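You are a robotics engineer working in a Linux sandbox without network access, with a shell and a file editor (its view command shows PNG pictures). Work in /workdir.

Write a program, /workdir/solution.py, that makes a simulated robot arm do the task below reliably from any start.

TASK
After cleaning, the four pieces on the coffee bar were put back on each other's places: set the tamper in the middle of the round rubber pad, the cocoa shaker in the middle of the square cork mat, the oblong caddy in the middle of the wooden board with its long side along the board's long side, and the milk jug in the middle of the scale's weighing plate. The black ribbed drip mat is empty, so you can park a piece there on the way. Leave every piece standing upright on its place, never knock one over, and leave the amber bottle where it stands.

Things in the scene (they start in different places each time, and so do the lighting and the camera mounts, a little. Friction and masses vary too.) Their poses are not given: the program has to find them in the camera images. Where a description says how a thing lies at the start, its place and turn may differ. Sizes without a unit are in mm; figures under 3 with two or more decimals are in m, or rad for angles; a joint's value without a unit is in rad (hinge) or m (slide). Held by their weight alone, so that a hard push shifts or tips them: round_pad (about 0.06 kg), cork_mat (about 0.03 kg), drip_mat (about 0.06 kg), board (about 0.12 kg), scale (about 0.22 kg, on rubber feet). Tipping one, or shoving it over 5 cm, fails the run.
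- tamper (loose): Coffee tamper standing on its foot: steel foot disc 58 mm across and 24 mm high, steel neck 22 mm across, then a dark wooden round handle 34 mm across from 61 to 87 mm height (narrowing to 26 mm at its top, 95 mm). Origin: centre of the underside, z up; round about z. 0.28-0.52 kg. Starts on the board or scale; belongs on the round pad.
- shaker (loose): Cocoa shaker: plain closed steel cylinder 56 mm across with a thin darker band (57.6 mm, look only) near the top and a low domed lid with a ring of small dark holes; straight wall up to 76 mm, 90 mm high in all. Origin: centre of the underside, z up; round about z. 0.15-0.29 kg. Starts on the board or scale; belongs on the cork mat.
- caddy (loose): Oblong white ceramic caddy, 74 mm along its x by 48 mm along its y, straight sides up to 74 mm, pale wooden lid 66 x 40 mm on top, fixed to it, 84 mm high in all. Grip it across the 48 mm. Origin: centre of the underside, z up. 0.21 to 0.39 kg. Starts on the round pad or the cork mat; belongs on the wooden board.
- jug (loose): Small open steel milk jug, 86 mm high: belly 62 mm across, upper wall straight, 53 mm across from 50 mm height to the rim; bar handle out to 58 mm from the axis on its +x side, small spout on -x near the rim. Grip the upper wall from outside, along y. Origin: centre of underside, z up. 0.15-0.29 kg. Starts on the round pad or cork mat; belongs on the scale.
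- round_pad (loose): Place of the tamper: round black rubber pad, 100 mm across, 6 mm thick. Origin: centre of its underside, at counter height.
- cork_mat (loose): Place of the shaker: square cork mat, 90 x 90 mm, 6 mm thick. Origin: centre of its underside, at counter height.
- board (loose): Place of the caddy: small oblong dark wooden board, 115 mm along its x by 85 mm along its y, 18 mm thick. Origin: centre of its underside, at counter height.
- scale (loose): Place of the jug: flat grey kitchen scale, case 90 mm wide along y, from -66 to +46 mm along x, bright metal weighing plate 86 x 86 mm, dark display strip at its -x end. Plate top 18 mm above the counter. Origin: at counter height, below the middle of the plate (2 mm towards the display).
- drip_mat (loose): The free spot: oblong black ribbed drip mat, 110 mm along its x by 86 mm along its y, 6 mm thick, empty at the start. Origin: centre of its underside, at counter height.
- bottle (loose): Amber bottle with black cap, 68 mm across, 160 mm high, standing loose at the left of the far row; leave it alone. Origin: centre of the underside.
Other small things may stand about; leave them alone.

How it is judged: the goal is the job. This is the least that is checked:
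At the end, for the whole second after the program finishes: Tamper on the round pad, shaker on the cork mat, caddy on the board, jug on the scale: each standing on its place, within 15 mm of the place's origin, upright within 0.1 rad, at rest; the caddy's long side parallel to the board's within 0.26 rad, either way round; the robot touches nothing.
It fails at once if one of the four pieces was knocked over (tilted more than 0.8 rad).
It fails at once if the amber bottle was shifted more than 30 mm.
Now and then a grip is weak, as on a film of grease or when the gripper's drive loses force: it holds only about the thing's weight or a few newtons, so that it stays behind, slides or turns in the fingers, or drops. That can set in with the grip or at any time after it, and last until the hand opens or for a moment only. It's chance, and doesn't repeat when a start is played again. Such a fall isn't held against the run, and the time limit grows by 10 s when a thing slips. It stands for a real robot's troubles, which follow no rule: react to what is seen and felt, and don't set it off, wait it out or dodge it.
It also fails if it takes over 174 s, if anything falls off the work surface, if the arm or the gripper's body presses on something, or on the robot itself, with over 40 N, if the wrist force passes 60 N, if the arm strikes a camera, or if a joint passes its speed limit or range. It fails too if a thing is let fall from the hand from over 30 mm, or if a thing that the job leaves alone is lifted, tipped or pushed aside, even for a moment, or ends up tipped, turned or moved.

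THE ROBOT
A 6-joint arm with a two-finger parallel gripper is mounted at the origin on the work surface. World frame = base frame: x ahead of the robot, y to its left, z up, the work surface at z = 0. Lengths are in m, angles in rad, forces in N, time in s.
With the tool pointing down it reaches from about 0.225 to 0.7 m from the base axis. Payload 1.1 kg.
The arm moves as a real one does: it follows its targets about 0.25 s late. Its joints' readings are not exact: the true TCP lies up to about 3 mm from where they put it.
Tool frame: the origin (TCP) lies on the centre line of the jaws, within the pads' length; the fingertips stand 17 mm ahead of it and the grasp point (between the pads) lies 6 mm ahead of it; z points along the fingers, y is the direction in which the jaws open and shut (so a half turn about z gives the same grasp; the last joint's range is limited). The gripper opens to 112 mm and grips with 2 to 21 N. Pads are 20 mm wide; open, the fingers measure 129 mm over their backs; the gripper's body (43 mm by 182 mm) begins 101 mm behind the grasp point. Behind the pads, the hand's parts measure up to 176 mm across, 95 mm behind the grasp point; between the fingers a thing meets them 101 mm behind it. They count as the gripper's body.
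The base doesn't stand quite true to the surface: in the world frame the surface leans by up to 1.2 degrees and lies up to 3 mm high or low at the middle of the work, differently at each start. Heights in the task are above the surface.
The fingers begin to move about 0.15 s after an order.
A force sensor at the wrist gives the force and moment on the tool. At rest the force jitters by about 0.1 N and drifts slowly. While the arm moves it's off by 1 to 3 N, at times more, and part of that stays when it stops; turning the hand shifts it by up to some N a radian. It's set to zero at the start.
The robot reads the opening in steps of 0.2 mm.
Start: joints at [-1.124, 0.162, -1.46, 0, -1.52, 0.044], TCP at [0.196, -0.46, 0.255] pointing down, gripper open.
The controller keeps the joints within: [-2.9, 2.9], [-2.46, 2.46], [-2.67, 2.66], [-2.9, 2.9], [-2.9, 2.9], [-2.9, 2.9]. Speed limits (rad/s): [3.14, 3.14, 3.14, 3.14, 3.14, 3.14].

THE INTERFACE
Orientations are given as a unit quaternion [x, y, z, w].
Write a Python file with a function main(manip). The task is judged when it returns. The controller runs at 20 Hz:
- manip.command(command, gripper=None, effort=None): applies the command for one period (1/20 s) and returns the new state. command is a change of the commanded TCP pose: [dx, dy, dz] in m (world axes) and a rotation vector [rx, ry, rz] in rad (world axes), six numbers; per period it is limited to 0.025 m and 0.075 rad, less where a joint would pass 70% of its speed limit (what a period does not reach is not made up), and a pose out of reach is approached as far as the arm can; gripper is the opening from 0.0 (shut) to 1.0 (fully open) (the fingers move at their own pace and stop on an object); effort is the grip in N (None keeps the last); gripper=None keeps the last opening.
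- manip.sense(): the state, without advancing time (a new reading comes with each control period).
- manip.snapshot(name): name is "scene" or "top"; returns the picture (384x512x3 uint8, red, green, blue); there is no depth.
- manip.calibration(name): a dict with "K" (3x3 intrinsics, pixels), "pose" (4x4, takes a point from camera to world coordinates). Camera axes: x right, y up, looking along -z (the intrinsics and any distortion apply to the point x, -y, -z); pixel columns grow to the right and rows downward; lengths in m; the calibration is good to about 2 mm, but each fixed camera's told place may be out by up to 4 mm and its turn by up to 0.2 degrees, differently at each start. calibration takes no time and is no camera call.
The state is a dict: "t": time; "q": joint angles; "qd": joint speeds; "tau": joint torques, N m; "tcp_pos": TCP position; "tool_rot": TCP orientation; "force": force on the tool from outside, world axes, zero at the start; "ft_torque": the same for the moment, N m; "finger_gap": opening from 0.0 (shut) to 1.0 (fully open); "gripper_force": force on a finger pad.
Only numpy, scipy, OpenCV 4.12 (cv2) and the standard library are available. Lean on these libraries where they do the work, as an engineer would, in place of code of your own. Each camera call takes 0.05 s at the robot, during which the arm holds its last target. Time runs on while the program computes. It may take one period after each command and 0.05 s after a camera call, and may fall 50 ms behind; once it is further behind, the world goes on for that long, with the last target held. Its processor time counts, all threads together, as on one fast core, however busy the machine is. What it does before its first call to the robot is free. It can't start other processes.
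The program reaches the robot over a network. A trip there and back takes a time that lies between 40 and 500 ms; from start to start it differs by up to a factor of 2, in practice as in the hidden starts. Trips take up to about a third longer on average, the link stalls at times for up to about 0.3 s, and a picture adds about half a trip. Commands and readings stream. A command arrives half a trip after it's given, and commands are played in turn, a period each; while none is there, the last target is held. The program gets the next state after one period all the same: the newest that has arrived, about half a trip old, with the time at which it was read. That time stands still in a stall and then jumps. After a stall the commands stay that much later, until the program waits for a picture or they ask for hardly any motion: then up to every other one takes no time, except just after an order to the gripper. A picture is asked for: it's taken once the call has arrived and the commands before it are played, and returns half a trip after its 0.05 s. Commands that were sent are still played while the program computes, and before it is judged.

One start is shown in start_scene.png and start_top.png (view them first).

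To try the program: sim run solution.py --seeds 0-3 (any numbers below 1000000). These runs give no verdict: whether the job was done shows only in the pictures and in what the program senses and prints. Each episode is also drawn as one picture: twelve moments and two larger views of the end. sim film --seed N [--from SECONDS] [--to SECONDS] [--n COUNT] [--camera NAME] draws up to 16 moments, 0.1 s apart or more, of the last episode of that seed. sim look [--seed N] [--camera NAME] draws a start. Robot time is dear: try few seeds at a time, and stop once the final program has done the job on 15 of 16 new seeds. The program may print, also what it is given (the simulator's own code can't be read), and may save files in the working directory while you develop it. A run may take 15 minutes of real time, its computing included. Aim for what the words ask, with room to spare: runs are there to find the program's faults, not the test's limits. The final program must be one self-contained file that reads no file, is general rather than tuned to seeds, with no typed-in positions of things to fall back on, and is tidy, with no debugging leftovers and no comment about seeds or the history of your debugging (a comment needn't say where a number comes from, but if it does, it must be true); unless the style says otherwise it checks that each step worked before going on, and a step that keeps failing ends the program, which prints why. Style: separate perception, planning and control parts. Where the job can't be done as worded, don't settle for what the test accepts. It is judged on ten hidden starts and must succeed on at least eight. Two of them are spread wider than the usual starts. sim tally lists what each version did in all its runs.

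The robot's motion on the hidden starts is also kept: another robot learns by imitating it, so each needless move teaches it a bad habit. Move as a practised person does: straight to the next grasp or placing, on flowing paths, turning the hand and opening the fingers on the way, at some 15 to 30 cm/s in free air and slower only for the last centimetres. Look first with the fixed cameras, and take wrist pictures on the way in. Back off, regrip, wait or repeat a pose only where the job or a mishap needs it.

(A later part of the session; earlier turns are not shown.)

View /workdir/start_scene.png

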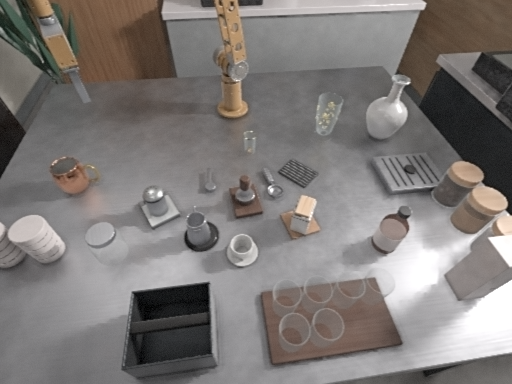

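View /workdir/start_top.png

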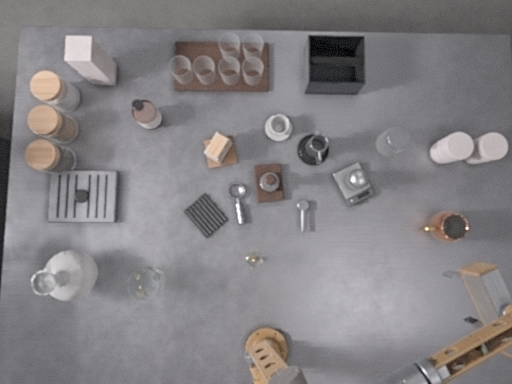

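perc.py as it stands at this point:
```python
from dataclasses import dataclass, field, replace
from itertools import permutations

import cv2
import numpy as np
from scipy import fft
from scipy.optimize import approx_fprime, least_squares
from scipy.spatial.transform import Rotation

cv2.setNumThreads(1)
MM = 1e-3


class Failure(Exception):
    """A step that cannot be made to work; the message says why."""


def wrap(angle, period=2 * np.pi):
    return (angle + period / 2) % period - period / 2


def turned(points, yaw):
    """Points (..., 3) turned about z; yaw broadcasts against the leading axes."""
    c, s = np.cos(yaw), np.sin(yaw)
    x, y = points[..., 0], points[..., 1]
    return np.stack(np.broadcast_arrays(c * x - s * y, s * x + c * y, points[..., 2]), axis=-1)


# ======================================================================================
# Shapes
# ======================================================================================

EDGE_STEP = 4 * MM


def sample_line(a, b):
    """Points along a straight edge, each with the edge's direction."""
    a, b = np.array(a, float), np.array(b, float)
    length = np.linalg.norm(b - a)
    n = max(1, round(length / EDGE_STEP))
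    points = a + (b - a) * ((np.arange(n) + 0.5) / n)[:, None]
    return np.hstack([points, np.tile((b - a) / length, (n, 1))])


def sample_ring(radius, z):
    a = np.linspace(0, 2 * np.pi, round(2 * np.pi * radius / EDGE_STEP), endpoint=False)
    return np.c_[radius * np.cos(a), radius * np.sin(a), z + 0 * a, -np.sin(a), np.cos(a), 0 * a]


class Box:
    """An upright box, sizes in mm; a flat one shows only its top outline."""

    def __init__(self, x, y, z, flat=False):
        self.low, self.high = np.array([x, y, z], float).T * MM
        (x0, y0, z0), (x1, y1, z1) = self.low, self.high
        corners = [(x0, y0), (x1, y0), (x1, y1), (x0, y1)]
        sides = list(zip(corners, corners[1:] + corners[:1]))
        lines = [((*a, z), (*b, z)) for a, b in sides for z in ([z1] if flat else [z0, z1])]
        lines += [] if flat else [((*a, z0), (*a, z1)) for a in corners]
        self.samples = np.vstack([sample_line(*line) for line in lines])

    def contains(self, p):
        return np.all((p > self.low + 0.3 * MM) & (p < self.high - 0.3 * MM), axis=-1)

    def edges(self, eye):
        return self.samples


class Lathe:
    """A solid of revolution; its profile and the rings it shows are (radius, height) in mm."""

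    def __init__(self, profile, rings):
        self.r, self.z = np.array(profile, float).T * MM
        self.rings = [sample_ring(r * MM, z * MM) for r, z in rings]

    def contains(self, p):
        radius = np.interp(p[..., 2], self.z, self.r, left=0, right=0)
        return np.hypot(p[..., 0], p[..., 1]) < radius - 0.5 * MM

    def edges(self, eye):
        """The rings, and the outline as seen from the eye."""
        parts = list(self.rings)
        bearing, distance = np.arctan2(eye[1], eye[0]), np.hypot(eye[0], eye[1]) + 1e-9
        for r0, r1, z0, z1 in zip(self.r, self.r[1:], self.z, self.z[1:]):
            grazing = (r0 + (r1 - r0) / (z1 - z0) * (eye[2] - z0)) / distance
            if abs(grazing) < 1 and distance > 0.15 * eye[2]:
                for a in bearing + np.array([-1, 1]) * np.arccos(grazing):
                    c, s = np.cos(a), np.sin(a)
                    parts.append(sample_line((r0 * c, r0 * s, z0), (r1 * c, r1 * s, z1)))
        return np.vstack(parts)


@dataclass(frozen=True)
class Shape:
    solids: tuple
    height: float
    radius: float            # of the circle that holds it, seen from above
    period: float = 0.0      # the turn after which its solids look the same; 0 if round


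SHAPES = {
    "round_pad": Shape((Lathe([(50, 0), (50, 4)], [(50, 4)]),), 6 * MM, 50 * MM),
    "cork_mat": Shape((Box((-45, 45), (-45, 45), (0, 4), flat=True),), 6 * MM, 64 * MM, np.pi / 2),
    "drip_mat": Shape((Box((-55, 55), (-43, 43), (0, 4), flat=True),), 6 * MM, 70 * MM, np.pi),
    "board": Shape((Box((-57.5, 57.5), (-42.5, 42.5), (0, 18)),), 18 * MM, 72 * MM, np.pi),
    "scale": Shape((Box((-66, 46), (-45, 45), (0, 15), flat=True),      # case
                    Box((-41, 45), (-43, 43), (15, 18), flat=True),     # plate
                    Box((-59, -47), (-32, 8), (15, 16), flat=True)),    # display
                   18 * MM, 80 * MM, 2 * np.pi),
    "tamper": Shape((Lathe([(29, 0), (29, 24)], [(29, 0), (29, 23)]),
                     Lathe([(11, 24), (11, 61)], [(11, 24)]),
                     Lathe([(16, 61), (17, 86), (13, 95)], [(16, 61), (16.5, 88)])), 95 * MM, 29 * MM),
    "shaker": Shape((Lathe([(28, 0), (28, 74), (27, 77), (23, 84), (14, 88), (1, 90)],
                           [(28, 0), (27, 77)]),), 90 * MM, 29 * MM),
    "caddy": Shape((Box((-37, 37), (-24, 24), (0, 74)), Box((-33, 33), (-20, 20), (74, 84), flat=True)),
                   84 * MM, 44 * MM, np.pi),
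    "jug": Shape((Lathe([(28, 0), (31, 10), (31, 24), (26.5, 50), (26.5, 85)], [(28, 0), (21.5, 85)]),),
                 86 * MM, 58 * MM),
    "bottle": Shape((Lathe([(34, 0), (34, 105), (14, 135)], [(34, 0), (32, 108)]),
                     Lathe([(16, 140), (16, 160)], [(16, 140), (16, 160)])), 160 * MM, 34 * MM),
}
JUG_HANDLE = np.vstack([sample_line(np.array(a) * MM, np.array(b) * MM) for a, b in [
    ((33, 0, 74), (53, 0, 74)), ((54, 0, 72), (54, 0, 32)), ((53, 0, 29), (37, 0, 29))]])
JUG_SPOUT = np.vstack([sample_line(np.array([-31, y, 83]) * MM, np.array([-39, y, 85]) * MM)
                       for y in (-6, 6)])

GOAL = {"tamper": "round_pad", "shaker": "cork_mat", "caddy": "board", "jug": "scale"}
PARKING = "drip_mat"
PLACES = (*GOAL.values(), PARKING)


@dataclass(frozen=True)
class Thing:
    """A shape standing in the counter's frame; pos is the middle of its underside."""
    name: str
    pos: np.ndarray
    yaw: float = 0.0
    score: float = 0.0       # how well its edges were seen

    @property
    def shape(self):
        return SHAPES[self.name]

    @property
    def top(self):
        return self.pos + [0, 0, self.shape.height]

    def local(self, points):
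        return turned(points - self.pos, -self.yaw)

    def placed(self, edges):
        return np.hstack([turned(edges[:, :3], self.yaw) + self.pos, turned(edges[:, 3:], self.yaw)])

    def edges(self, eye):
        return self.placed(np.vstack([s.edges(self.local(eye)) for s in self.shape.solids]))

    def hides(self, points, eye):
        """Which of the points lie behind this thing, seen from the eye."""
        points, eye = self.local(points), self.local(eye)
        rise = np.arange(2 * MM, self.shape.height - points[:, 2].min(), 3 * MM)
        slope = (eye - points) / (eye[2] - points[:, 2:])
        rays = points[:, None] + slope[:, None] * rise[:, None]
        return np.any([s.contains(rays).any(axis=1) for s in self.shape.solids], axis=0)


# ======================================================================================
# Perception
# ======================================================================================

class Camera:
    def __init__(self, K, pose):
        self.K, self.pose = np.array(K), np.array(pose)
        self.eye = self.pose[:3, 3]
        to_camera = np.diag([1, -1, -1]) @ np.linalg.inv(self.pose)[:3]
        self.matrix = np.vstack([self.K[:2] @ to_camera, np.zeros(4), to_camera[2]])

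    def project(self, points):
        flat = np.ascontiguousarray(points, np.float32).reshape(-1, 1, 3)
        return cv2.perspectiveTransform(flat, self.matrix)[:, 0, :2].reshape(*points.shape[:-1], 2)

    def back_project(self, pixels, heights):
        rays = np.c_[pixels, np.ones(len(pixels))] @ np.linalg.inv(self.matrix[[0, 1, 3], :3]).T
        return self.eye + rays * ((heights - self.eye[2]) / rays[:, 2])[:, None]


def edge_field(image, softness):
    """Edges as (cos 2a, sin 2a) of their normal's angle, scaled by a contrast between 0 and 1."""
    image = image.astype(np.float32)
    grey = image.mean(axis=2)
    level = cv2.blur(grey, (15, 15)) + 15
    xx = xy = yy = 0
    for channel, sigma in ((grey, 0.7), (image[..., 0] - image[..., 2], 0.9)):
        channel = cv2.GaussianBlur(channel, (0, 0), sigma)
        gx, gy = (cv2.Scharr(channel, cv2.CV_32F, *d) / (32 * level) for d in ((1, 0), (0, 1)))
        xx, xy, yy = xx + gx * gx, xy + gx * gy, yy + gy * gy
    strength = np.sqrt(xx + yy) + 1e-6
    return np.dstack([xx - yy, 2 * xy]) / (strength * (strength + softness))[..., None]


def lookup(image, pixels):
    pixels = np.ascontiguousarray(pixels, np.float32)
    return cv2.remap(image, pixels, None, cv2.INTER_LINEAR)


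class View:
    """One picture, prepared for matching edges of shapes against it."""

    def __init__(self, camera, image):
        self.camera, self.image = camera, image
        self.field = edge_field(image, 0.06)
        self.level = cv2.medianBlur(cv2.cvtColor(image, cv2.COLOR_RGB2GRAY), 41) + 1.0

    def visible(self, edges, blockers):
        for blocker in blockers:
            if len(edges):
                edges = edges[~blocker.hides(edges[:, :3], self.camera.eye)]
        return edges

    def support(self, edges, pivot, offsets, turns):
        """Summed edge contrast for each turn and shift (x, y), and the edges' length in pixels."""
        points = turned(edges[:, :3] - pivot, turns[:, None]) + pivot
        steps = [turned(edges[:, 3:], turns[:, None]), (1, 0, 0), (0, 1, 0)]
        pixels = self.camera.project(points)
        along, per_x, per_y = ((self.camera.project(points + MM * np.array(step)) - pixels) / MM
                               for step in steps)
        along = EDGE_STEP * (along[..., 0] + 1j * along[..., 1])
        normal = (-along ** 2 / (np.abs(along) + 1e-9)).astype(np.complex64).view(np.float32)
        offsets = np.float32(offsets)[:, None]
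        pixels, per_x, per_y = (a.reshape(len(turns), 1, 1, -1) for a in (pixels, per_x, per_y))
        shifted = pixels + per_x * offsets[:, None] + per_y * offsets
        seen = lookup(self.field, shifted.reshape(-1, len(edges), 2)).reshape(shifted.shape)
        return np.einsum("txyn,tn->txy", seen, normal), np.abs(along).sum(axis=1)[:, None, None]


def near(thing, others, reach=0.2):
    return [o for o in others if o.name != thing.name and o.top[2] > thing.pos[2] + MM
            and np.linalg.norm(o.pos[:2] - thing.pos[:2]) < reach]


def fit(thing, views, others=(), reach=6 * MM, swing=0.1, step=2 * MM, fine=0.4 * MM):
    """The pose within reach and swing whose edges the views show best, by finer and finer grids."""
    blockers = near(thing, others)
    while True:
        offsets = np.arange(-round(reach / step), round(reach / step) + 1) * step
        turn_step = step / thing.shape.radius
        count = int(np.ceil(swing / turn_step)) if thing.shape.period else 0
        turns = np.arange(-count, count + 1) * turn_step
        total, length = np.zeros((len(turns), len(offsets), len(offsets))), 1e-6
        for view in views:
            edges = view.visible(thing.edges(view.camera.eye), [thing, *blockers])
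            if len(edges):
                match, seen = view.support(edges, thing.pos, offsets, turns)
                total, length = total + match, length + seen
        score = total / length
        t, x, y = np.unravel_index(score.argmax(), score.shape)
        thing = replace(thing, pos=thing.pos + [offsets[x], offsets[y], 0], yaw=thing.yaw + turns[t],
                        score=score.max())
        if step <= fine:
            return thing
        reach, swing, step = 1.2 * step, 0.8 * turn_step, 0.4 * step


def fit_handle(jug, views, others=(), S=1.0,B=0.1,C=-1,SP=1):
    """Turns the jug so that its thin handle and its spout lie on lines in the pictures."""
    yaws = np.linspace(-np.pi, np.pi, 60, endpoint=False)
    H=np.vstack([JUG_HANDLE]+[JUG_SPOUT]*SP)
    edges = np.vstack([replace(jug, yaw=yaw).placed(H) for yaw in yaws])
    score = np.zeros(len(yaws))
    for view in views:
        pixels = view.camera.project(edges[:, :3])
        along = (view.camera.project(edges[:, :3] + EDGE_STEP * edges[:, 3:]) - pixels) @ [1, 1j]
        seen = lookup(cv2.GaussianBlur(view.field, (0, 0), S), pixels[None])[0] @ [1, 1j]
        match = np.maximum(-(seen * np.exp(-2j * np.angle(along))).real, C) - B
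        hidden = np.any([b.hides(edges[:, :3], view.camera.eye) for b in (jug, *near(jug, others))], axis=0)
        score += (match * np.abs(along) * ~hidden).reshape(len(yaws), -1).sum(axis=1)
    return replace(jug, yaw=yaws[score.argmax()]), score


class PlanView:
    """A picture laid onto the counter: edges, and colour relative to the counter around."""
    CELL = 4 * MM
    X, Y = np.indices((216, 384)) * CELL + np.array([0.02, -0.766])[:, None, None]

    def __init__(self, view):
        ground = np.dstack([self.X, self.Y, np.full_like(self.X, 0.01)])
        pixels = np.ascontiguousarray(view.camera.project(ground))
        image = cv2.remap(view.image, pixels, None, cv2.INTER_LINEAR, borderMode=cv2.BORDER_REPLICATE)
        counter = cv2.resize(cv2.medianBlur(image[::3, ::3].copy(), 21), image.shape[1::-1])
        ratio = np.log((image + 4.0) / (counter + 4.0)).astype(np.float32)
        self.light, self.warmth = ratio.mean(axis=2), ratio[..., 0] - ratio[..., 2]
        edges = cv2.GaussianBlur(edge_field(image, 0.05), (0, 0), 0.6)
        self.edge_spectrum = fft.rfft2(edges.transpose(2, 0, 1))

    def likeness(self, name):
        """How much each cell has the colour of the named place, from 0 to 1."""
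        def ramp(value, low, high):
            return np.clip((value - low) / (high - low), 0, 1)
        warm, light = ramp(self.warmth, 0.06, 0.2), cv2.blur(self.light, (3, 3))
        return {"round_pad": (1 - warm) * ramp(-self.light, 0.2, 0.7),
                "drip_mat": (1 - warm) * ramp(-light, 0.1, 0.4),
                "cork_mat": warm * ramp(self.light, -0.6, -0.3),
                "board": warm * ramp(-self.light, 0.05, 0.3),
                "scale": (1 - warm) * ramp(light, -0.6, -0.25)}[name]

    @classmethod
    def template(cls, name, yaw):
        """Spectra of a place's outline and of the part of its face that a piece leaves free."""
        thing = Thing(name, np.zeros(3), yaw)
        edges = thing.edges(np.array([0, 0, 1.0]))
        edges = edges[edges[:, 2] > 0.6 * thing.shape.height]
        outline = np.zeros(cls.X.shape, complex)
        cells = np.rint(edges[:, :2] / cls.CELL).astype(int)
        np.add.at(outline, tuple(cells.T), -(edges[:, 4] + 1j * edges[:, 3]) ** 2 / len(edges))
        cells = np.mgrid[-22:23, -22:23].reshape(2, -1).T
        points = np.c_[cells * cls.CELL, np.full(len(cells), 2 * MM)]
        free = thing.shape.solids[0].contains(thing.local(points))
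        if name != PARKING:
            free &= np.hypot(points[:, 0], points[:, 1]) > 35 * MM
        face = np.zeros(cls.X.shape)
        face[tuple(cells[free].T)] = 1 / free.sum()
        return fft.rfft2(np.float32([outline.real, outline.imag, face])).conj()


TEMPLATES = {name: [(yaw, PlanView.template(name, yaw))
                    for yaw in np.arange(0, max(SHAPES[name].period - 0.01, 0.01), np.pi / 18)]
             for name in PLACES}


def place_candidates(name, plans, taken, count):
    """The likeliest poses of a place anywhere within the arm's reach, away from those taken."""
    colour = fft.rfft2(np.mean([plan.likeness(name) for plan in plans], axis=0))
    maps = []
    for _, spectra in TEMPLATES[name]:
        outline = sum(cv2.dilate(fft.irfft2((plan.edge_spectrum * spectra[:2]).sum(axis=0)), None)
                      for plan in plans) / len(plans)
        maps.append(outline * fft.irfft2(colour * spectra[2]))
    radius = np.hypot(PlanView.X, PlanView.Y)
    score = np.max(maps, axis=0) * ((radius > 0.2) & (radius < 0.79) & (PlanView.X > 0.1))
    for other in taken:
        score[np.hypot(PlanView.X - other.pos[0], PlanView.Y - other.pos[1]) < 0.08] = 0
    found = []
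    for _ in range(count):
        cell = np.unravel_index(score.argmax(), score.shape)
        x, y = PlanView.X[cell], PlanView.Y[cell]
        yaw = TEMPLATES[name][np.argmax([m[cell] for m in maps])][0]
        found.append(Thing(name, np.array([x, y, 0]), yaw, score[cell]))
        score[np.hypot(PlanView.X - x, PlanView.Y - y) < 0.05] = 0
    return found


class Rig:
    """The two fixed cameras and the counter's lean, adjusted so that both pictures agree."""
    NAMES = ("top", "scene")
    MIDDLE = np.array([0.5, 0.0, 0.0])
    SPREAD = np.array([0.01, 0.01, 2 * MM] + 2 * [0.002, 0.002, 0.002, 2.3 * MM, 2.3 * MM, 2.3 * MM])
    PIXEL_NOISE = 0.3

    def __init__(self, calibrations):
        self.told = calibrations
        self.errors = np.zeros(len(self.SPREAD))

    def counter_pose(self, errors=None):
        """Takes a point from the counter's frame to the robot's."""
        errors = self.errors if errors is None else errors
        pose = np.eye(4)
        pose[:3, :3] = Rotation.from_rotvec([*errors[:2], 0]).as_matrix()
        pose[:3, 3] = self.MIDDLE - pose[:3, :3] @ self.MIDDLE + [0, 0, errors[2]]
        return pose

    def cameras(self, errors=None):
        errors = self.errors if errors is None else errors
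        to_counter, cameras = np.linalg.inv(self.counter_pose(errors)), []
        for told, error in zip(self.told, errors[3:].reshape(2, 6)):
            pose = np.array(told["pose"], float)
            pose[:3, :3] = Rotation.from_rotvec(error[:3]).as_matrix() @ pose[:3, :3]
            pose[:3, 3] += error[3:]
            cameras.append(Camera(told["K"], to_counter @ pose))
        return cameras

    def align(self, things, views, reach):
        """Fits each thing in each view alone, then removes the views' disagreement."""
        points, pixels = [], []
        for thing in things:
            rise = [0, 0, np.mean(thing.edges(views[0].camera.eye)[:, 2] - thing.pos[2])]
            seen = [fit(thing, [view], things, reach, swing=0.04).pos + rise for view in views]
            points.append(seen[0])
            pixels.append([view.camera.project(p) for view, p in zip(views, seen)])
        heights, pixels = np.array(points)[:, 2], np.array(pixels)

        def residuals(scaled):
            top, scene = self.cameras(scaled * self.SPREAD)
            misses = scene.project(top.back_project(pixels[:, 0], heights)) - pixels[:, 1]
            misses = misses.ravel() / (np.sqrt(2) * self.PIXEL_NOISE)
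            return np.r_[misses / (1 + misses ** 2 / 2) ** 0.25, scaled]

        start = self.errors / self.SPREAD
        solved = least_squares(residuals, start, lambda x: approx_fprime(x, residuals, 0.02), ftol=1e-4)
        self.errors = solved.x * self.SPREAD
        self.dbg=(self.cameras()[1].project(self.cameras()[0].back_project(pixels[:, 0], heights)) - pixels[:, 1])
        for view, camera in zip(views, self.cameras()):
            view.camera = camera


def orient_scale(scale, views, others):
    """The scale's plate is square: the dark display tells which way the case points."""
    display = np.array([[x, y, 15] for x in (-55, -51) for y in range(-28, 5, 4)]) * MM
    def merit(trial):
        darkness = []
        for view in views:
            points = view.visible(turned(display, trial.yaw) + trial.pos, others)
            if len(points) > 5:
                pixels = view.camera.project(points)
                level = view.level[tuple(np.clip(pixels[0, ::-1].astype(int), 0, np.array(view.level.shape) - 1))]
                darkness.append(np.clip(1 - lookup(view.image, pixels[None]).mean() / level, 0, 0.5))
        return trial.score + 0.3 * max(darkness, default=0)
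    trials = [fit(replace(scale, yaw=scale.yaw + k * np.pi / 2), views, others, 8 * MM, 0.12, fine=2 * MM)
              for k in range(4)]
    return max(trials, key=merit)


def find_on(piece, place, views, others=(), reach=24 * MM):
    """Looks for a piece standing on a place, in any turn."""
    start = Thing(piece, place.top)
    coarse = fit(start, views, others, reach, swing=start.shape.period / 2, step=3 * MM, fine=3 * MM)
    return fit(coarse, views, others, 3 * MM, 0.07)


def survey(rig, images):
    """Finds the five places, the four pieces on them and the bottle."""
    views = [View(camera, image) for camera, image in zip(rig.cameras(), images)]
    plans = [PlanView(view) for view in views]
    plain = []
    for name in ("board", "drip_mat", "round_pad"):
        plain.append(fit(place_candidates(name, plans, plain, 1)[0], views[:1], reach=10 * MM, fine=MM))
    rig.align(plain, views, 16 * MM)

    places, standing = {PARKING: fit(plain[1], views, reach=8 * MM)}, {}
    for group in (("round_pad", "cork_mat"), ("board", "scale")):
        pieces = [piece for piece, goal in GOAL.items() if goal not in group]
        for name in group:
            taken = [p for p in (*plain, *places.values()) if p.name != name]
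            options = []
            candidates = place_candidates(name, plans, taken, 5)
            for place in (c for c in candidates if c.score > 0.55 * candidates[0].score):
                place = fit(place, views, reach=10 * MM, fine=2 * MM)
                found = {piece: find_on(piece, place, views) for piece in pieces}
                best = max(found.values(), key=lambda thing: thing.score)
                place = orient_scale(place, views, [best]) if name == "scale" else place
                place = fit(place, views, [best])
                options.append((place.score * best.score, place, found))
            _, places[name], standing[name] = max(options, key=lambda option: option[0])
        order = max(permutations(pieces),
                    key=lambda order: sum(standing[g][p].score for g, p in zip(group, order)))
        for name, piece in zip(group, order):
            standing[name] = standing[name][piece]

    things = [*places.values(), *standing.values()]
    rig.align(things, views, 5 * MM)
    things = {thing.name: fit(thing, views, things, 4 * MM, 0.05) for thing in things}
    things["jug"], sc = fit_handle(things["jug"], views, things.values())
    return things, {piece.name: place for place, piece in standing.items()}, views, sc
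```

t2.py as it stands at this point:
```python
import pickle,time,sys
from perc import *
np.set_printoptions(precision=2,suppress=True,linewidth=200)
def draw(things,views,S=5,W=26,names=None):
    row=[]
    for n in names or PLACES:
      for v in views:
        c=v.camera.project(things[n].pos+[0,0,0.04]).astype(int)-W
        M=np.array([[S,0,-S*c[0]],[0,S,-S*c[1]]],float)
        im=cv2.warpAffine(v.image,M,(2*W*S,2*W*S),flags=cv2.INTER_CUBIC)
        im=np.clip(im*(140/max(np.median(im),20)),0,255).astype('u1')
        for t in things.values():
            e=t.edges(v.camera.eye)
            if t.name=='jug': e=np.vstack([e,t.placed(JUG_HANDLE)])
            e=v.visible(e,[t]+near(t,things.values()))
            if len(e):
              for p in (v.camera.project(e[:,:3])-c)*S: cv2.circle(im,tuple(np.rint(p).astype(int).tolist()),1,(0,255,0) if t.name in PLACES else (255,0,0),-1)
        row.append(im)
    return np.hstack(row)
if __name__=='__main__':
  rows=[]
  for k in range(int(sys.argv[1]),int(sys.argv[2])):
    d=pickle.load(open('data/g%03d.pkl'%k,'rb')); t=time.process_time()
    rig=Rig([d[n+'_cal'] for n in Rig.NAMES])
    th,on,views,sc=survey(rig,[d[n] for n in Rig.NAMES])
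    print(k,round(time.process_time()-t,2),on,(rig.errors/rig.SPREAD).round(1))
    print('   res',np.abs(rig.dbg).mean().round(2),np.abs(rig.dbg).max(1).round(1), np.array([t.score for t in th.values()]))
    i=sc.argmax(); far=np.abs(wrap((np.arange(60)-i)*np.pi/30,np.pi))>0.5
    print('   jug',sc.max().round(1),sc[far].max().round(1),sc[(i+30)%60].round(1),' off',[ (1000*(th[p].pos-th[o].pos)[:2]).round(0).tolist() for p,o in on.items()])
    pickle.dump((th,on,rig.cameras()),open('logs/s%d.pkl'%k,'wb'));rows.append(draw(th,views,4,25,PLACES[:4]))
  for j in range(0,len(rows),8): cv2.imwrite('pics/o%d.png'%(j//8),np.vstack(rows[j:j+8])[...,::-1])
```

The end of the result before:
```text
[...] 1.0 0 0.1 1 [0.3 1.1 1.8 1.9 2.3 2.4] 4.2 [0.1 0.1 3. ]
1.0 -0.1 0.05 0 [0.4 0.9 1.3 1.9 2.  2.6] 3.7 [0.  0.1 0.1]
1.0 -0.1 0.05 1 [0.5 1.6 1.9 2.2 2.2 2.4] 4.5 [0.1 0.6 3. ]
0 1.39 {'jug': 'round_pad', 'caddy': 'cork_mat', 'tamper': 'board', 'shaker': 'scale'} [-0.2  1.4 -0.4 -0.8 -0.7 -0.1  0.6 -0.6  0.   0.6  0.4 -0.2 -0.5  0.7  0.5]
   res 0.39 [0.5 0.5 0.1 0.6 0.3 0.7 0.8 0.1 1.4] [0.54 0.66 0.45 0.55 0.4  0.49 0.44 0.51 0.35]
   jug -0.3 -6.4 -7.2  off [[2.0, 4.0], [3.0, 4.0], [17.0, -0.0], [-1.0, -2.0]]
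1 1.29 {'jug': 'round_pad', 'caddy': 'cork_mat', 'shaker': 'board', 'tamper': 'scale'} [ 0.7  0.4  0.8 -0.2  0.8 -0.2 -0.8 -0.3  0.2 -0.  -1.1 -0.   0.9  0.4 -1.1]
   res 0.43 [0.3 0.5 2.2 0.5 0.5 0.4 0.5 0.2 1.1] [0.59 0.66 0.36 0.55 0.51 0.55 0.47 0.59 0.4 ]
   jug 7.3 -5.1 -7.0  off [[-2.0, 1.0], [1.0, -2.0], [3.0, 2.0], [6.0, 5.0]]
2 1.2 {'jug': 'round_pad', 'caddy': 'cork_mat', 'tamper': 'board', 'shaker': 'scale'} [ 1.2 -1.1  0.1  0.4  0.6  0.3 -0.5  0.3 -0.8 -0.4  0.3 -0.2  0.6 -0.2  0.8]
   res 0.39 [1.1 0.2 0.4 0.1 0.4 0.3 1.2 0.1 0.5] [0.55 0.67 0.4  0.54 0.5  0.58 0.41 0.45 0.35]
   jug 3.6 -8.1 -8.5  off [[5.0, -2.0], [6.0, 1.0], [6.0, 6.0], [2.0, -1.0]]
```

```bash
cd /workdir; python3 - <<'E'
s=open('perc.py').read()
s='''"""Puts the tamper, the shaker, the caddy and the jug back on their places on the coffee bar.

Perception matches the known shapes' edges against both fixed cameras, planning chooses the order
of the moves, the turns of the hand and the paths, and control plays them while it watches the grip
and the wrist force. All poses are in the counter's frame, in metres and radians.
"""
from collections import Counter, deque
from dataclasses import dataclass, replace
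from itertools import permutations, product
'''+s[s.index('\nimport cv2'):]
s=s.replace("others=(), S=1.0,B=0.1,C=-1,SP=1):","others):").replace("    H=np.vstack([JUG_HANDLE]+[JUG_SPOUT]*SP)\n","").replace("placed(H)","placed(JUG_LINES)").replace("(0, 0), S)","(0, 0), 0.6)").replace(".real, C) - B",".real, 0) - 0.1").replace("yaws[score.argmax()]), score","yaws[score.argmax()])")
s=s.replace("hidden = np.any([b.hides(edges[:, :3], view.camera.eye) for b in (jug, *near(jug, others))], axis=0)","hidden = view.hidden(edges[:, :3], [jug, *near(jug, others)])")
i=s.index('JUG_HANDLE ='); j=s.index('GOAL = ')
s=s[:i]+'''JUG_LINES = np.vstack([sample_line(np.array(a) * MM, np.array(b) * MM) for a, b in [
    ((33, 0, 74), (53, 0, 74)), ((54, 0, 72), (54, 0, 32)), ((53, 0, 29), (37, 0, 29)),   # handle
    ((-31, -6, 83), (-39, -6, 85)), ((-31, 6, 83), (-39, 6, 85))]])                       # spout

'''+s[j:]
i=s.index('class View:'); j=s.index('    def support(')
s=s[:i]+'''class ArmOutline:
    """Generous capsules around the arm, to tell which parts of a picture it may cover."""

    def __init__(self, q, tcp, yaw):
        out, left, up = turned(np.eye(3), q[0])
        across = turned(np.array([0, 0.075, 0]), yaw)
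        shoulder = 0.04 * out + 0.225 * up
        elbow = shoulder + 0.375 * (np.sin(q[1]) * out + np.cos(q[1]) * up)
        wrist, body = tcp + 0.3 * up, tcp + 0.14 * up
        self.capsules = [(shoulder + 0.03 * left, elbow + 0.03 * left, 0.07),
                         (elbow - 0.03 * left, elbow + 0.08 * left, 0.06),
                         (elbow, wrist + 0.03 * left, 0.05), (wrist, wrist + 0.08 * left, 0.055),
                         (wrist, body, 0.04), (body - across, body + across, 0.05)]

    def hides(self, points, eye):
        rays = points - eye
        rays /= np.linalg.norm(rays, axis=1, keepdims=True)
        hidden = np.zeros(len(points), bool)
        for a, b, radius in self.capsules:
            beads = np.linspace(a, b, 2 + int(2 * np.linalg.norm(b - a) / radius)) - eye
            hidden |= ((beads ** 2).sum(axis=1) - (rays @ beads.T) ** 2 < radius ** 2).any(axis=1)
        return hidden


class View:
    """One picture, prepared for matching edges of shapes against it."""

    def __init__(self, camera, image, arm=None):
        self.camera, self.image, self.arm = camera, image, arm
        self.field = edge_field(image, 0.06)

    def hidden(self, points, blockers):
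        blockers = [*blockers, self.arm] if self.arm else blockers
        return np.any([b.hides(points, self.camera.eye) for b in blockers], axis=0)

    def edges_of(self, thing, others):
        edges = thing.edges(self.camera.eye)
        return edges[~self.hidden(edges[:, :3], [thing, *near(thing, others)])]

    def shows(self, thing):
        """Whether the arm leaves most of the thing in sight."""
        return self.arm is None or self.arm.hides(thing.edges(self.camera.eye)[:, :3],
                                                  self.camera.eye).mean() < 0.25

'''+s[j:]
s=s.replace("    blockers = near(thing, others)\n    while True:","    while True:").replace("view.visible(thing.edges(view.camera.eye), [thing, *blockers])","view.edges_of(thing, others)")
s=s.replace("        self.dbg=(self.cameras()[1].project(self.cameras()[0].back_project(pixels[:, 0], heights)) - pixels[:, 1])\n","")
i=s.index('def orient_scale(')
s=s[:i]+'''def orient_scale(scale, views, piece):
    """The scale's plate is square: the dark display tells which way the case points."""
    display = np.array([[x, y, 15] for x in (-55, -51) for y in range(-28, 5, 4)]) * MM
    plate = np.array([[x, y, 18] for x in (-33, 2, 37) for y in (-35, 35)]) * MM

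    def merit(trial):
        darkness = [0]
        for view in views:
            dark, light = (turned(points, trial.yaw) + trial.pos for points in (display, plate))
            if view.hidden(dark, [piece]).mean() < 0.5:
                dark, light = (np.median(lookup(view.image, view.camera.project(points)[None]))
                               for points in (dark, light))
                darkness.append(min(1 - dark / (light + 1), 0.6))
        return trial.score + 0.3 * max(darkness)

    return max((fit(replace(scale, yaw=scale.yaw + k * np.pi / 2), views, [piece], 8 * MM, 0.12, fine=2 * MM)
                for k in range(4)), key=merit)


def find_near(thing, views, others=(), reach=24 * MM):
    """Looks for a piece within reach of the given spot, in any turn."""
    coarse = fit(thing, views, others, reach, thing.shape.period / 2, step=3.5 * MM, fine=3.5 * MM)
    return fit(coarse, views, others, 4 * MM, 0.07)


def find_bottle(views):
    """The black cap is the dark spot on which both views agree at the bottle's height."""
    height = SHAPES["bottle"].height - 5 * MM
    cap_level = np.dstack([PlanView.X, PlanView.Y, np.full_like(PlanView.X, height)])
    spots = []
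    for view in views:
        grey = np.log(lookup(view.image, view.camera.project(cap_level)).mean(axis=2) + 10)
        spots.append(cv2.blur(grey, (15, 15)) - cv2.blur(grey, (5, 5)))
    score = np.min(spots, axis=0) * (np.hypot(PlanView.X, PlanView.Y) < 0.9)
    return max((find_near(Thing("bottle", np.array([PlanView.X[cell], PlanView.Y[cell], 0])), views, reach=0.01)
                for cell, _ in peaks(score, 6)), key=lambda thing: thing.score)


class Scene:
    """What stands where: found at the start, and kept up to date from later pictures."""
    SEEN = 0.22              # the least edge score of a thing that is really there

    def __init__(self, calibrations, images):
        self.rig = Rig(calibrations)
        views = [View(camera, image) for camera, image in zip(self.rig.cameras(), images)]
        plans = [PlanView(view) for view in views]
        self.things = {}
        for name in ("board", PARKING, "round_pad"):
            best = place_candidates(name, plans, self.things.values(), 1)[0]
            self.things[name] = fit(best, views[:1], reach=10 * MM, fine=MM)
        self.rig.align(list(self.things.values()), views, 16 * MM)
        self.things[PARKING] = fit(self.things[PARKING], views, reach=8 * MM)
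        self._find_pair(("round_pad", "cork_mat"), views, plans)
        self._find_pair(("board", "scale"), views, plans)
        self.rig.align(list(self.things.values()), views, 5 * MM)
        self.things["bottle"] = find_bottle(views)
        for name, thing in self.things.items():
            self.things[name] = fit(thing, views, self.things.values(), 4 * MM, 0.05)
        self.things["jug"] = fit_handle(self.things["jug"], views, self.things.values())
        self.first_views = views
        missing = [name for name in (*PLACES, *GOAL) if self.things[name].score < self.SEEN]
        if missing:
            raise Failure(f"cannot find in the pictures: {', '.join(missing)}")

    def _find_pair(self, names, views, plans):
        """Finds two places, and which of the two pieces that belong elsewhere stands on which."""
        pieces, standing = [piece for piece, goal in GOAL.items() if goal not in names], []
        for name in names:
            taken = [thing for thing in self.things.values() if thing.name != name]
            candidates, options = place_candidates(name, plans, taken, 6), []
            for place in (c for c in candidates if c.score > 0.5 * candidates[0].score):
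                place = fit(place, views, reach=10 * MM, fine=2 * MM)
                found = {piece: find_near(Thing(piece, place.top), views) for piece in pieces}
                best = max(found.values(), key=lambda thing: thing.score)
                place = orient_scale(place, views, best) if name == "scale" else place
                place = fit(place, views, [best])
                options.append((place.score * best.score, place, found))
            _, self.things[name], found = max(options, key=lambda option: option[0])
            standing.append(found)
        order = max(permutations(pieces), key=lambda o: sum(f[p].score for f, p in zip(standing, o)))
        self.things.update({piece: found[piece] for found, piece in zip(standing, order)})

    def views(self, images, arm):
        return [View(camera, image, arm) for camera, image in zip(self.rig.cameras(), images)]

    def measure(self, name, views, reach, swing=0.1):
        """Measures a thing again: True if found, False if it is not there, None if out of sight."""
        views = [view for view in views if view.shows(self.things[name])]
        if not views:
            return None
        found = fit(self.things[name], views, self.things.values(), reach, swing, fine=MM)
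        if found.score >= self.SEEN:
            self.things[name] = found
        return bool(found.score >= self.SEEN)

    def support(self, pos):
        """The height of whatever a piece at this spot stands on."""
        return max([place.shape.height for place in map(self.things.get, PLACES)
                    if place.shape.solids[0].contains(place.local(np.array([*pos[:2], 2 * MM])))], default=0)

    def search(self, name, views, around):
        """Finds a piece that was lost near the given spot, wherever it now stands."""
        others = [thing for thing in self.things.values() if thing.name != name]
        starts = [np.array([around[0] + dx, around[1] + dy, 0]) for dx, dy in product((-0.08, 0, 0.08), repeat=2)]
        starts += [self.things[p].top for p in PLACES if distance(self.things[p].pos, around) < 0.2]
        found = []
        for start in starts:
            piece = find_near(Thing(name, start), views, others, 42 * MM)
            piece = replace(piece, pos=np.array([*piece.pos[:2], self.support(piece.pos)]))
            if all(distance(piece.pos, o.pos) > 45 * MM for o in others if o.name not in PLACES):
                found.append(find_near(piece, views, others, 10 * MM))
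        best = max(found, key=lambda thing: thing.score, default=None)
        if best is None or best.score < 1.3 * self.SEEN:
            raise Failure(f"the {name} was lost and is not standing upright anywhere near")
        self.things[name] = fit_handle(best, views, others) if name == "jug" else best


# ======================================================================================
# Planning
# ======================================================================================

PERIOD = 0.05
FINGERTIP = 17 * MM          # ahead of the TCP
FULL_OPENING = 112 * MM
FINGER_GAP = 15 * MM         # between each open finger and the piece
CREEP = 0.018                # speed at which a piece meets its place


@dataclass(frozen=True)
class Grip:
    width: float
    tip: float               # height of the fingertips above the piece's underside
    aligned: bool            # whether the jaws must shut along the piece's y

    @property
    def opening(self):
        return self.width + 2 * FINGER_GAP


GRIPS = {"tamper": Grip(34 * MM, 48 * MM, False), "shaker": Grip(56 * MM, 36 * MM, False),
         "caddy": Grip(48 * MM, 32 * MM, True), "jug": Grip(53 * MM, 53 * MM, True)}


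def misplacement(things, piece):
    """How far a piece is from the middle of its place, and from the turn it should have."""
    thing, place = things[piece], things[GOAL[piece]]
    return distance(thing.pos, place.pos), abs(wrap(thing.yaw - place.yaw, np.pi)) * (piece == "caddy")


def is_home(things, piece):
    offset, twist = misplacement(things, piece)
    return offset < 9 * MM and twist < 0.14


def shortest_order(spots, todo, hand, things):
    """The moves (piece, place) that bring all pieces home with least travel, and their cost."""
    def free(piece, place):
        return all(distance(spot, things[place].pos) > 0.075 for other, spot in spots.items() if other != piece)

    if not todo:
        return 0, []
    moves = ([(piece, GOAL[piece]) for piece in todo if free(piece, GOAL[piece])]
             or [(piece, PARKING) for piece in todo if free(None, PARKING)])
    best = np.inf, []
    for piece, place in moves:
        target = things[place].pos
        left = [other for other in todo if other != piece or place == PARKING]
        cost, rest = shortest_order({**spots, piece: target}, left, target, things)
        cost += 1 + distance(hand, spots[piece]) + distance(spots[piece], target)
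        best = min(best, (cost, [(piece, place), *rest]))
    return best


def next_move(things, hand):
    """The next (piece, place), or None when every piece is home."""
    todo = [piece for piece in GOAL if not is_home(things, piece)]
    _, order = shortest_order({piece: things[piece].pos for piece in GOAL}, todo, hand, things)
    if todo and not order:
        raise Failure("no free place is left to move a piece to")
    return order[0] if order else None


def awkwardness(pos, yaw, piece, things):
    """Cost of a hand pose: the last joint's range, and room for the fingers and the hand's body."""
    wrist = abs(yaw - np.arctan2(pos[1], pos[0]))
    cost = 0.25 * wrist ** 2 if wrist < 2.5 else np.inf
    for other in things.values():
        if other.name not in (piece, *PLACES):
            x, y, _ = np.abs(turned(other.pos - pos, -yaw))
            half_x, half_y = (0.022, 0.091) if other.name == "bottle" else (0.01, GRIPS[piece].opening / 2 + 0.009)
            room = np.hypot(max(x - half_x, 0), max(y - half_y, 0)) - other.shape.radius
            cost += 150 * max(0.025 - room, 0)
    return cost


def choose_turns(things, piece, place, hand_yaw):
    """The hand's turn for the grasp, and how much further it turns until the piece is set down."""
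    thing, target = things[piece], things[place]
    any_turn, half_turns = np.arange(-4, 4, 0.1), np.pi * np.arange(-4, 5)
    picks = thing.yaw + half_turns if GRIPS[piece].aligned else any_turn
    drops = target.yaw + half_turns if (piece, place) == ("caddy", "board") else np.r_[any_turn, picks]
    cost = (np.array([[awkwardness(thing.pos, a, piece, things) + 0.3 * abs(a - hand_yaw)] for a in picks])
            + [awkwardness(target.pos, b, piece, things) for b in drops] + 0.5 * np.abs(drops - picks[:, None]))
    i, j = np.unravel_index(cost.argmin(), cost.shape)
    return picks[i], drops[j] - picks[i]


def ground_track(start, end):
    """A straight line, bowed outward as far as needed to keep away from the robot's base."""
    u = np.linspace(0, 1, 200)[:, None]
    line = start[:2] + u * (end[:2] - start[:2])
    radius = np.linalg.norm(line, axis=1)
    keep_out = min(0.41, radius[0], radius[-1])
    outward = 4 * u * (1 - u) * line / radius[:, None]
    return line + outward * max(0, np.max((keep_out - radius[1:-1]) / (4 * u * (1 - u))[1:-1, 0]))


def arc_lengths(points):
    return np.r_[0, np.cumsum(np.linalg.norm(np.diff(points, axis=0), axis=1) + 1e-9)]


def resampled(values, at, to):
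    return np.column_stack([np.interp(to, at, column) for column in values.T])


def hop(start, end, leave_z, enter_z, obstacles, hang, radius):
    """A path of TCP poses (x, y, z, yaw): up to leave_z, over the obstacles, down from enter_z.

    Whatever is moved reaches `hang` below the TCP and `radius` to the side.
    """
    track = ground_track(start, end)
    along = arc_lengths(track)
    tops = [o.top[2] + 0.03 for o in obstacles
            if np.linalg.norm(track - o.pos[:2], axis=1).min() < radius + o.shape.radius + 0.02]
    floor = hang + max([0.105, *tops]) if along[-1] > 0.03 else 0
    first_z, last_z = max(floor, leave_z + 0.025, start[2]), max(floor, enter_z + 0.025)
    leave_z, corner = max(leave_z, start[2]), min(0.06, along[-1] / 2)
    u = np.linspace(0, 1, 30)[:, None]
    rise = np.c_[corner * u ** 2, first_z - (first_z - leave_z) * (1 - u) ** 2]
    fall = np.c_[along[-1] - corner * (1 - u) ** 2, last_z - (last_z - enter_z) * u ** 2]
    cruise = np.c_[corner + (along[-1] - 2 * corner) * u, first_z + (last_z - first_z) * smoothstep(u)]
    side = np.vstack([rise, cruise, fall])
    progress = arc_lengths(side)
    yaw = start[3] + (end[3] - start[3]) * smoothstep(progress / progress[-1])
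    return np.vstack([start, np.c_[resampled(track, along, side[:, 0]), side[:, 1], yaw], end])


def smoothstep(u):
    return u * u * (3 - 2 * u)


def timed(path, speed, end_speed=0.0):
    """One pose per period along the path, within limits on speed, acceleration and turning."""
    given = arc_lengths(path[:, :3])
    s, ds = np.linspace(0, given[-1], max(5, int(given[-1] / (2 * MM))), retstep=True)
    poses = resampled(path, given, s)
    slope = np.gradient(poses, ds, axis=0)
    bend = np.linalg.norm(np.gradient(slope[:, :3], ds, axis=0), axis=1)
    stretched = np.interp(np.hypot(poses[:, 0], poses[:, 1]), [0.66, 0.72, 0.76], [speed, 0.17, 0.08])
    v = np.min([stretched, np.sqrt(1.2 / (bend + 1e-6)), 1.3 / (np.abs(slope[:, 3]) + 1e-6)], axis=0)
    v[0], v[-1] = 0, end_speed
    v = np.sqrt(np.minimum.accumulate(v ** 2 - 2 * 0.7 * s) + 2 * 0.7 * s + 1e-12)
    v = np.sqrt(np.minimum.accumulate((v ** 2 + 2 * 0.5 * s)[::-1])[::-1] - 2 * 0.5 * s + 1e-12)
    t = np.r_[0, np.cumsum(2 * ds / (v[1:] + v[:-1]))]
    return resampled(poses, t, np.linspace(0, t[-1], int(np.ceil(t[-1] / PERIOD)) + 1)[1:])


# ======================================================================================
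# Control
# ======================================================================================

class Slip(Exception):
    """The piece is no longer held as it was gripped."""


class Arm:
    """Streams poses (x, y, z, yaw) of the downward-pointing tool, and works the fingers."""
    EFFORT = 18.0

    def __init__(self, manip, counter_pose):
        self.manip, self.frame = manip, counter_pose
        self.lean = Rotation.from_matrix(counter_pose[:3, :3])
        self.state = manip.command(np.zeros(6))
        self.opening = FULL_OPENING
        self.held_width = None
        self.lift_forces = deque(maxlen=10)
        self.target = self.pose
        self.tilt = (self.attitude(self.target[3]) * Rotation.from_quat(self.state["tool_rot"]).inv()).as_rotvec()

    def attitude(self, yaw):
        return self.lean * Rotation.from_euler("xz", [np.pi, yaw])

    @property
    def pose(self):
        pos = self.lean.inv().apply(self.state["tcp_pos"] - self.frame[:3, 3])
        x_axis = (self.lean.inv() * Rotation.from_quat(self.state["tool_rot"])).apply([1, 0, 0])
        bearing = np.arctan2(pos[1], pos[0])
        return np.r_[pos, bearing + wrap(np.arctan2(x_axis[1], x_axis[0]) - bearing)]

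    @property
    def gap(self):
        return self.state["finger_gap"] * FULL_OPENING

    def outline(self):
        return ArmOutline(self.state["q"], self.pose[:3], self.pose[3])

    def step(self, pose=None):
        """One period toward the pose; what is left of the tool's tilt is taken out on the way."""
        change = np.clip(np.zeros(4) if pose is None else pose - self.target, -0.07, 0.07)
        change[:3] *= min(1, 0.024 / (np.linalg.norm(change[:3]) + 1e-12))
        levelling, self.tilt = 0.1 * self.tilt, 0.9 * self.tilt
        self.target = self.target + change
        command = np.r_[self.lean.apply(change[:3]), self.lean.apply([0, 0, change[3]]) + levelling]
        self.state = self.manip.command(command, self.opening / FULL_OPENING, self.EFFORT)
        self.lift_forces.append(self.state["force"][2])
        if self.held_width is not None and self.gap < self.held_width - 12 * MM:
            self.held_width = None
            raise Slip()

    def wait(self, done, seconds):
        for _ in range(round(seconds / PERIOD)):
            if done():
                return True
            self.step()
        return done()

    def pushed_up(self):
        """The rise of the upward force on the tool over what it was a moment ago."""
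        forces = list(self.lift_forces)
        return min(forces[-2:]) - np.median(forces[:-3])

    def follow(self, poses, stop_force=None):
        """Plays the poses; returns False if it stopped because the tool met something below."""
        for pose in poses:
            self.step(pose)
            if stop_force and self.pushed_up() > stop_force:
                self.halt()
                return False
        return True

    def halt(self):
        """Takes back the part of the descent that the arm has not yet made."""
        stop = np.r_[self.target[:2], self.pose[2], self.target[3]]
        while np.abs(stop - self.target).max() > 1e-6:
            self.step(stop)

    def trim(self, axes):
        """Removes the difference between pose and target along axes that have come to rest."""
        goal = self.target.copy()
        self.target[axes] = self.pose[axes]
        self.step(goal)

    def pictures(self):
        return [self.manip.snapshot(name) for name in Rig.NAMES]


class Job:
    """Runs the moves one after another, checks each, and recovers from slips."""
    TRIES = 4                # grasps of one piece for one place

    def __init__(self, manip):
        self.scene = Scene([manip.calibration(name) for name in Rig.NAMES],
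                           [manip.snapshot(name) for name in Rig.NAMES])
        self.things = self.scene.things
        self.arm = Arm(manip, self.scene.rig.counter_pose())
        self.clear_z = 0.0       # the TCP height at which the fingers are clear of the last piece
        self.unchecked = set()   # pieces that were set down and have not been seen since
        self.lost = set()
        self.tries = Counter()

    def run(self):
        while True:
            while self.lost:
                piece = self.lost.pop()
                self.find_again(piece, self.things[piece].pos)
            move = next_move(self.things, self.arm.target)
            if move:
                self.transfer(*move)
            elif self.unchecked:
                self.rise()
                self.check_placed(self.look())
                self.lost, self.unchecked = self.lost | self.unchecked, set()
            else:
                return self.rise()

    def look(self):
        return self.scene.views(self.arm.pictures(), self.arm.outline())

    def obstacles(self, but=None):
        return [thing for thing in self.things.values() if thing.name != but]

    def rise(self):
        if self.arm.target[2] < self.clear_z:
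            above = np.r_[self.arm.target[:2], self.clear_z + 0.035, self.arm.target[3]]
            self.arm.follow(timed(np.array([self.arm.target, above]), 0.2))
            self.arm.wait(lambda: self.arm.pose[2] > above[2] - 0.01, 1.0)

    def transfer(self, piece, place):
        self.tries[piece, place] += 1
        if self.tries[piece, place] > self.TRIES:
            raise Failure(f"{self.TRIES} tries did not get the {piece} onto the {place}")
        yaw, turn = choose_turns(self.things, piece, place, self.arm.target[3])
        try:
            self.reach(piece, yaw)
            hang = self.grasp(piece, place)
            self.carry(piece, place, hang, turn)
        except Slip:
            print(f"the {piece} slipped from the grip; looking for it")
            self.recover(piece)

    def reach(self, piece, yaw):
        """Brings the open fingers around the piece."""
        arm, thing, grip = self.arm, self.things[piece], GRIPS[piece]
        goal = np.r_[thing.pos + [0, 0, grip.tip + FINGERTIP], yaw]
        enter_z = thing.top[2] + FINGERTIP + 0.012
        poses = timed(hop(arm.target, goal, self.clear_z, enter_z, self.obstacles(), FINGERTIP, 0.055), 0.3)
        free = np.argmax(poses[:, 2] > self.clear_z + 0.01)
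        arm.follow(poses[:free + 6])
        arm.opening, self.clear_z = grip.opening, enter_z
        if not arm.follow(poses[free + 6:], stop_force=7.0):
            raise Slip()
        arm.wait(lambda: arm.pose[2] < goal[2] + 0.02, 1.0)
        arm.trim([0, 1, 3])

    def grasp(self, piece, place):
        """Shuts the fingers, and looks meanwhile; returns how far the piece reaches below the TCP."""
        arm, width = self.arm, GRIPS[piece].width
        arm.opening = 0.0
        arm.step()
        views = self.look()
        self.unchecked.discard(piece)
        self.check_placed(views)
        self.scene.measure(place, views, 10 * MM)
        arm.wait(lambda: arm.state["gripper_force"] > 0.6 * arm.EFFORT or arm.gap < width - 0.01, 1.2)
        if abs(arm.gap - width) > 7 * MM:
            raise Slip()
        arm.held_width = arm.gap
        arm.trim([2])
        return arm.target[2] - self.things[piece].pos[2]

    def carry(self, piece, place, hang, turn):
        """Carries the piece over, sets it down by touch and lets go."""
        arm, thing, grip = self.arm, self.things[piece], GRIPS[piece]
        start, seat = arm.target.copy(), self.things[place].top
        above = np.r_[seat + [0, 0, hang + 3 * MM], start[3] + turn]
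        overlap = thing.shape.height - grip.tip
        poses = timed(hop(start, above, start[2] + overlap + 0.005, above[2] + 0.04, self.obstacles(piece),
                          hang, max(thing.shape.radius, 0.045)), 0.27, CREEP)
        descent = len(poses) - np.argmax(poses[::-1, 2] > above[2] + 0.06)
        arm.follow(poses[:descent])
        if arm.follow(poses[descent:], stop_force=5.0):
            creep = above - np.outer(np.arange(CREEP * PERIOD, 0.018, CREEP * PERIOD), [0, 0, 1, 0])
            if arm.follow(creep, stop_force=1.5) and not arm.wait(lambda: arm.pushed_up() > 1.5, 0.4):
                print(f"no touch felt under the {piece}")
        arm.held_width, arm.opening = None, grip.opening
        if not arm.wait(lambda: arm.gap > grip.width + 0.008, 1.5):
            raise Failure("the fingers do not open")
        yaw = start[3] + turn if grip.aligned else 0.0
        self.things[piece] = Thing(piece, seat, yaw + (thing.yaw - start[3]) * grip.aligned)
        self.clear_z = self.things[piece].top[2] + FINGERTIP + 0.008
        self.unchecked.add(piece)

    def check_placed(self, views):
        """Looks whether the pieces that were set down stand where they should."""
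        for piece in sorted(self.unchecked):
            found = self.scene.measure(piece, views, 20 * MM, 0.3)
            if found is not None:
                self.unchecked.discard(piece)
                if found:
                    self.scene.measure(GOAL[piece], views, 4 * MM, 0.04)
                else:
                    self.lost.add(piece)

    def recover(self, piece):
        spot = self.arm.pose
        self.arm.opening = GRIPS[piece].opening
        self.arm.wait(lambda: self.arm.gap > GRIPS[piece].opening - 0.006, 1.5)
        self.find_again(piece, spot)

    def find_again(self, piece, spot):
        """Moves the hand out of the cameras' way and looks for the piece near the spot."""
        arm = self.arm
        bearing = np.arctan2(spot[1], spot[0])
        bearing -= 0.55 * np.sign(bearing)
        aside = np.array([0.45 * np.cos(bearing), 0.45 * np.sin(bearing), 0.2, bearing])
        self.clear_z = max(self.clear_z, 0.14)
        arm.follow(timed(hop(arm.target, aside, self.clear_z, aside[2], self.obstacles(), FINGERTIP, 0.055), 0.3))
        arm.wait(lambda: distance(arm.pose, aside) < 0.02, 1.0)
        self.scene.search(piece, self.look(), spot)


def main(manip):
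    try:
        job = Job(manip)
        job.run()
    except Failure as failure:
        print(f"stopped: {failure}")
        return
    print("done; off the middle by: " + ", ".join(
        f"{piece} {misplacement(job.things, piece)[0] / MM:.1f} mm" for piece in GOAL))
'''
s=s.replace('''def turned(points''','''def distance(a, b):
    """Seen from above."""
    return np.hypot(a[0] - b[0], a[1] - b[1])


def turned(points''',1)
s=s.replace("and np.linalg.norm(o.pos[:2] - thing.pos[:2]) < reach]","and distance(o.pos, thing.pos) < reach]")
i=s.index('    found = []\n    for _ in range(count):'); j=s.index('class Rig:')
s=s[:i]+'''    return [Thing(name, np.array([PlanView.X[cell], PlanView.Y[cell], 0]),
                  TEMPLATES[name][np.argmax([m[cell] for m in maps])][0], value)
            for cell, value in peaks(score, count)]


def peaks(score, count):
    """The highest separate cells of a map over the plan view, with their values."""
    score = score.copy()
    for _ in range(count):
        row, column = np.unravel_index(score.argmax(), score.shape)
        yield (row, column), score[row, column]
        score[max(row - 11, 0):row + 12, max(column - 11, 0):column + 12] = 0


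'''+s[j:]
open('solution.py','w').write(s)
E
cat > wrap.py <<'E'

# ---- dev wrapper
import pickle, os, time
_main=main
class _M:
    def __init__(s,m): s.m=m; s.log=[]; s.pics=[]; s.ev=[]; s.job=None
    def command(s,c,gripper=None,effort=None):
        c,gripper,effort=INJECT(s,c,gripper,effort)
        st=s.m.command(c,gripper,effort); d=dict(st); d['c']=np.array(c); d['g']=gripper
        a=getattr(s.job,'arm',None)
        if a is not None: d['target']=a.target.copy(); o=a.state; a.state=st; d['pose']=a.pose; a.state=o
        s.log.append(d); return st
    def sense(s): return s.m.sense()
    def calibration(s,n): return s.m.calibration(n)
    def snapshot(s,n):
        im=s.m.snapshot(n); s.pics.append((len(s.log),n,im)); return im
def INJECT(s,c,g,e): return c,g,e
def main(manip):
    M=_M(manip)
    def tap(cls,name,fmt):
        f=getattr(cls,name)
        def w(self,*a,**k):
            if cls is Job: M.job=self
            i=len(M.log); t=time.process_time(); b=dict(getattr(self,'things',{}))
            try: r=f(self,*a,**k)
            except Exception as e:
                M.ev.append((name,i,len(M.log),repr(e),dict(getattr(self,'things',{})))); print('%5.1f'%M.m.sense()['t'],name,repr(e)); raise
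            x=fmt(self,a,r,b); M.ev.append((name,i,len(M.log),x,dict(self.things)))
            if x: print('%5.1f'%M.m.sense()['t'],name,x)
            return r
        setattr(cls,name,w)
    np.set_printoptions(precision=1,suppress=True)
    tap(Job,'__init__',lambda s,a,r,b:' '.join('%s %.2f'%(n[:4],t.score) for n,t in s.things.items()))
    tap(Job,'reach',lambda s,a,r,b:'')
    tap(Job,'grasp',lambda s,a,r,b:'%s->%s gap %.1f F %.1f f %s'%(a[0],a[1],s.arm.gap*1e3,s.arm.state['gripper_force'],s.arm.state['force']))
    tap(Job,'carry',lambda s,a,r,b:'dz %.1f dxy %s'%((s.arm.pose[2]-a[2]-s.things[a[0]].pos[2])*1e3,(s.arm.pose[:2]-s.things[a[0]].pos[:2])*1e3))
    tap(Scene,'measure',lambda s,a,r,b:'   %s %s %s d %s yaw %.2f sc %.2f'%(a[0],r,[int(v.shows(s.things[a[0]])) for v in a[1]],(s.things[a[0]].pos-b[a[0]].pos)[:2]*1e3,s.things[a[0]].yaw-b[a[0]].yaw,s.things[a[0]].score))
    tap(Scene,'search',lambda s,a,r,b:'%s %s sc %.2f'%(a[0],s.things[a[0]].pos*1e3,s.things[a[0]].score))
    try: _main(M)
    finally:
        cal=[manip.calibration(n) for n in Rig.NAMES]
        tag='%04d'%(int(abs(cal[0]['pose'][0,3])*1e7)%10000); print('log',tag)
        ev=[(a,b,c,d,{n:(t.pos,t.yaw,t.score) for n,t in e.items()}) for a,b,c,d,e in M.ev]
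        pickle.dump(dict(log=M.log,pics=M.pics,ev=ev,cal=cal),open('logs/r%s.pkl'%tag,'wb'))
E
cat > t2.py <<'E'
import pickle,time,sys
from solution import *
np.set_printoptions(precision=2,suppress=True,linewidth=200)
for k in range(16):
    d=pickle.load(open('data/g%03d.pkl'%k,'rb')); t=time.process_time()
    sc=Scene([d[n+'_cal'] for n in Rig.NAMES],[d[n] for n in Rig.NAMES]); th=sc.things; t1=time.process_time()
    m=next_move(th,[0.2,-0.46]); y=choose_turns(th,*m,-1.16)
    print(k,round(t1-t,2),round(time.process_time()-t1,3),th['bottle'].pos,round(th['bottle'].score,2),round(wrap(th['scale'].yaw),2),m,np.array(y), round(max(np.hypot(*th[p].pos[:2]) for p in PLACES),3),round(min(distance(th[p].pos,th['bottle'].pos) for p in PLACES),3))
E
python3 t2.py
```

```text
0 1.31 0.008 [0.62 0.4  0.  ] 0.33 -0.33 ('caddy', 'drip_mat') [0.35 0.  ] 0.636 0.267
1 1.5 0.01 [0.69 0.42 0.  ] 0.37 -0.11 ('caddy', 'drip_mat') [0.63 0.  ] 0.688 0.307
2 1.26 0.016 [0.66 0.38 0.  ] 0.37 -0.44 ('tamper', 'drip_mat') [-0.7  0. ] 0.646 0.14
3 1.15 0.013 [0.7  0.38 0.  ] 0.35 0.15 ('shaker', 'drip_mat') [-0.7  0. ] 0.698 0.206
4 1.03 0.006 [0.63 0.39 0.  ] 0.36 -0.29 ('caddy', 'drip_mat') [-1.59  0.39] 0.71 0.134
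5 1.5 0.022 [ 0.72 -0.12  0.  ] 0.16 -0.62 ('tamper', 'drip_mat') [-0.3  0. ] 0.708 0.028
6 1.58 0.021 [0.69 0.33 0.  ] 0.38 -0.1 ('tamper', 'drip_mat') [-0.4  0. ] 0.699 0.121
7 1.28 0.023 [0.65 0.35 0.  ] 0.37 0.2 ('shaker', 'drip_mat') [-0.6  0. ] 0.676 0.181
8 1.43 0.01 [ 0.82 -0.25  0.  ] 0.13 0.68 ('jug', 'drip_mat') [0.42 0.  ] 0.692 0.232
9 1.22 0.018 [ 0.83 -0.24  0.  ] 0.07 0.33 ('tamper', 'drip_mat') [-0.6  0. ] 0.687 0.201
10 1.57 0.009 [0.66 0.4  0.  ] 0.37 0.56 ('caddy', 'drip_mat') [1.18 0.  ] 0.721 0.232
11 1.55 0.008 [0.67 0.38 0.  ] 0.38 0.07 ('jug', 'drip_mat') [-1.05  0.  ] 0.716 0.151
12 1.5 0.02 [0.63 0.4  0.  ] 0.34 -0.44 ('shaker', 'drip_mat') [-0.6  0. ] 0.686 0.289
13 1.47 0.013 [ 0.82 -0.25  0.  ] 0.09 -0.01 ('shaker', 'drip_mat') [-0.3  0. ] 0.653 0.244
14 1.26 0.009 [0.63 0.34 0.  ] 0.38 -0.29 ('caddy', 'drip_mat') [-0.22  0.  ] 0.695 0.194
15 1.04 0.006 [0.63 0.41 0.  ] 0.35 0.63 ('caddy', 'drip_mat') [-0.31  0.  ] 0.706 0.119
```

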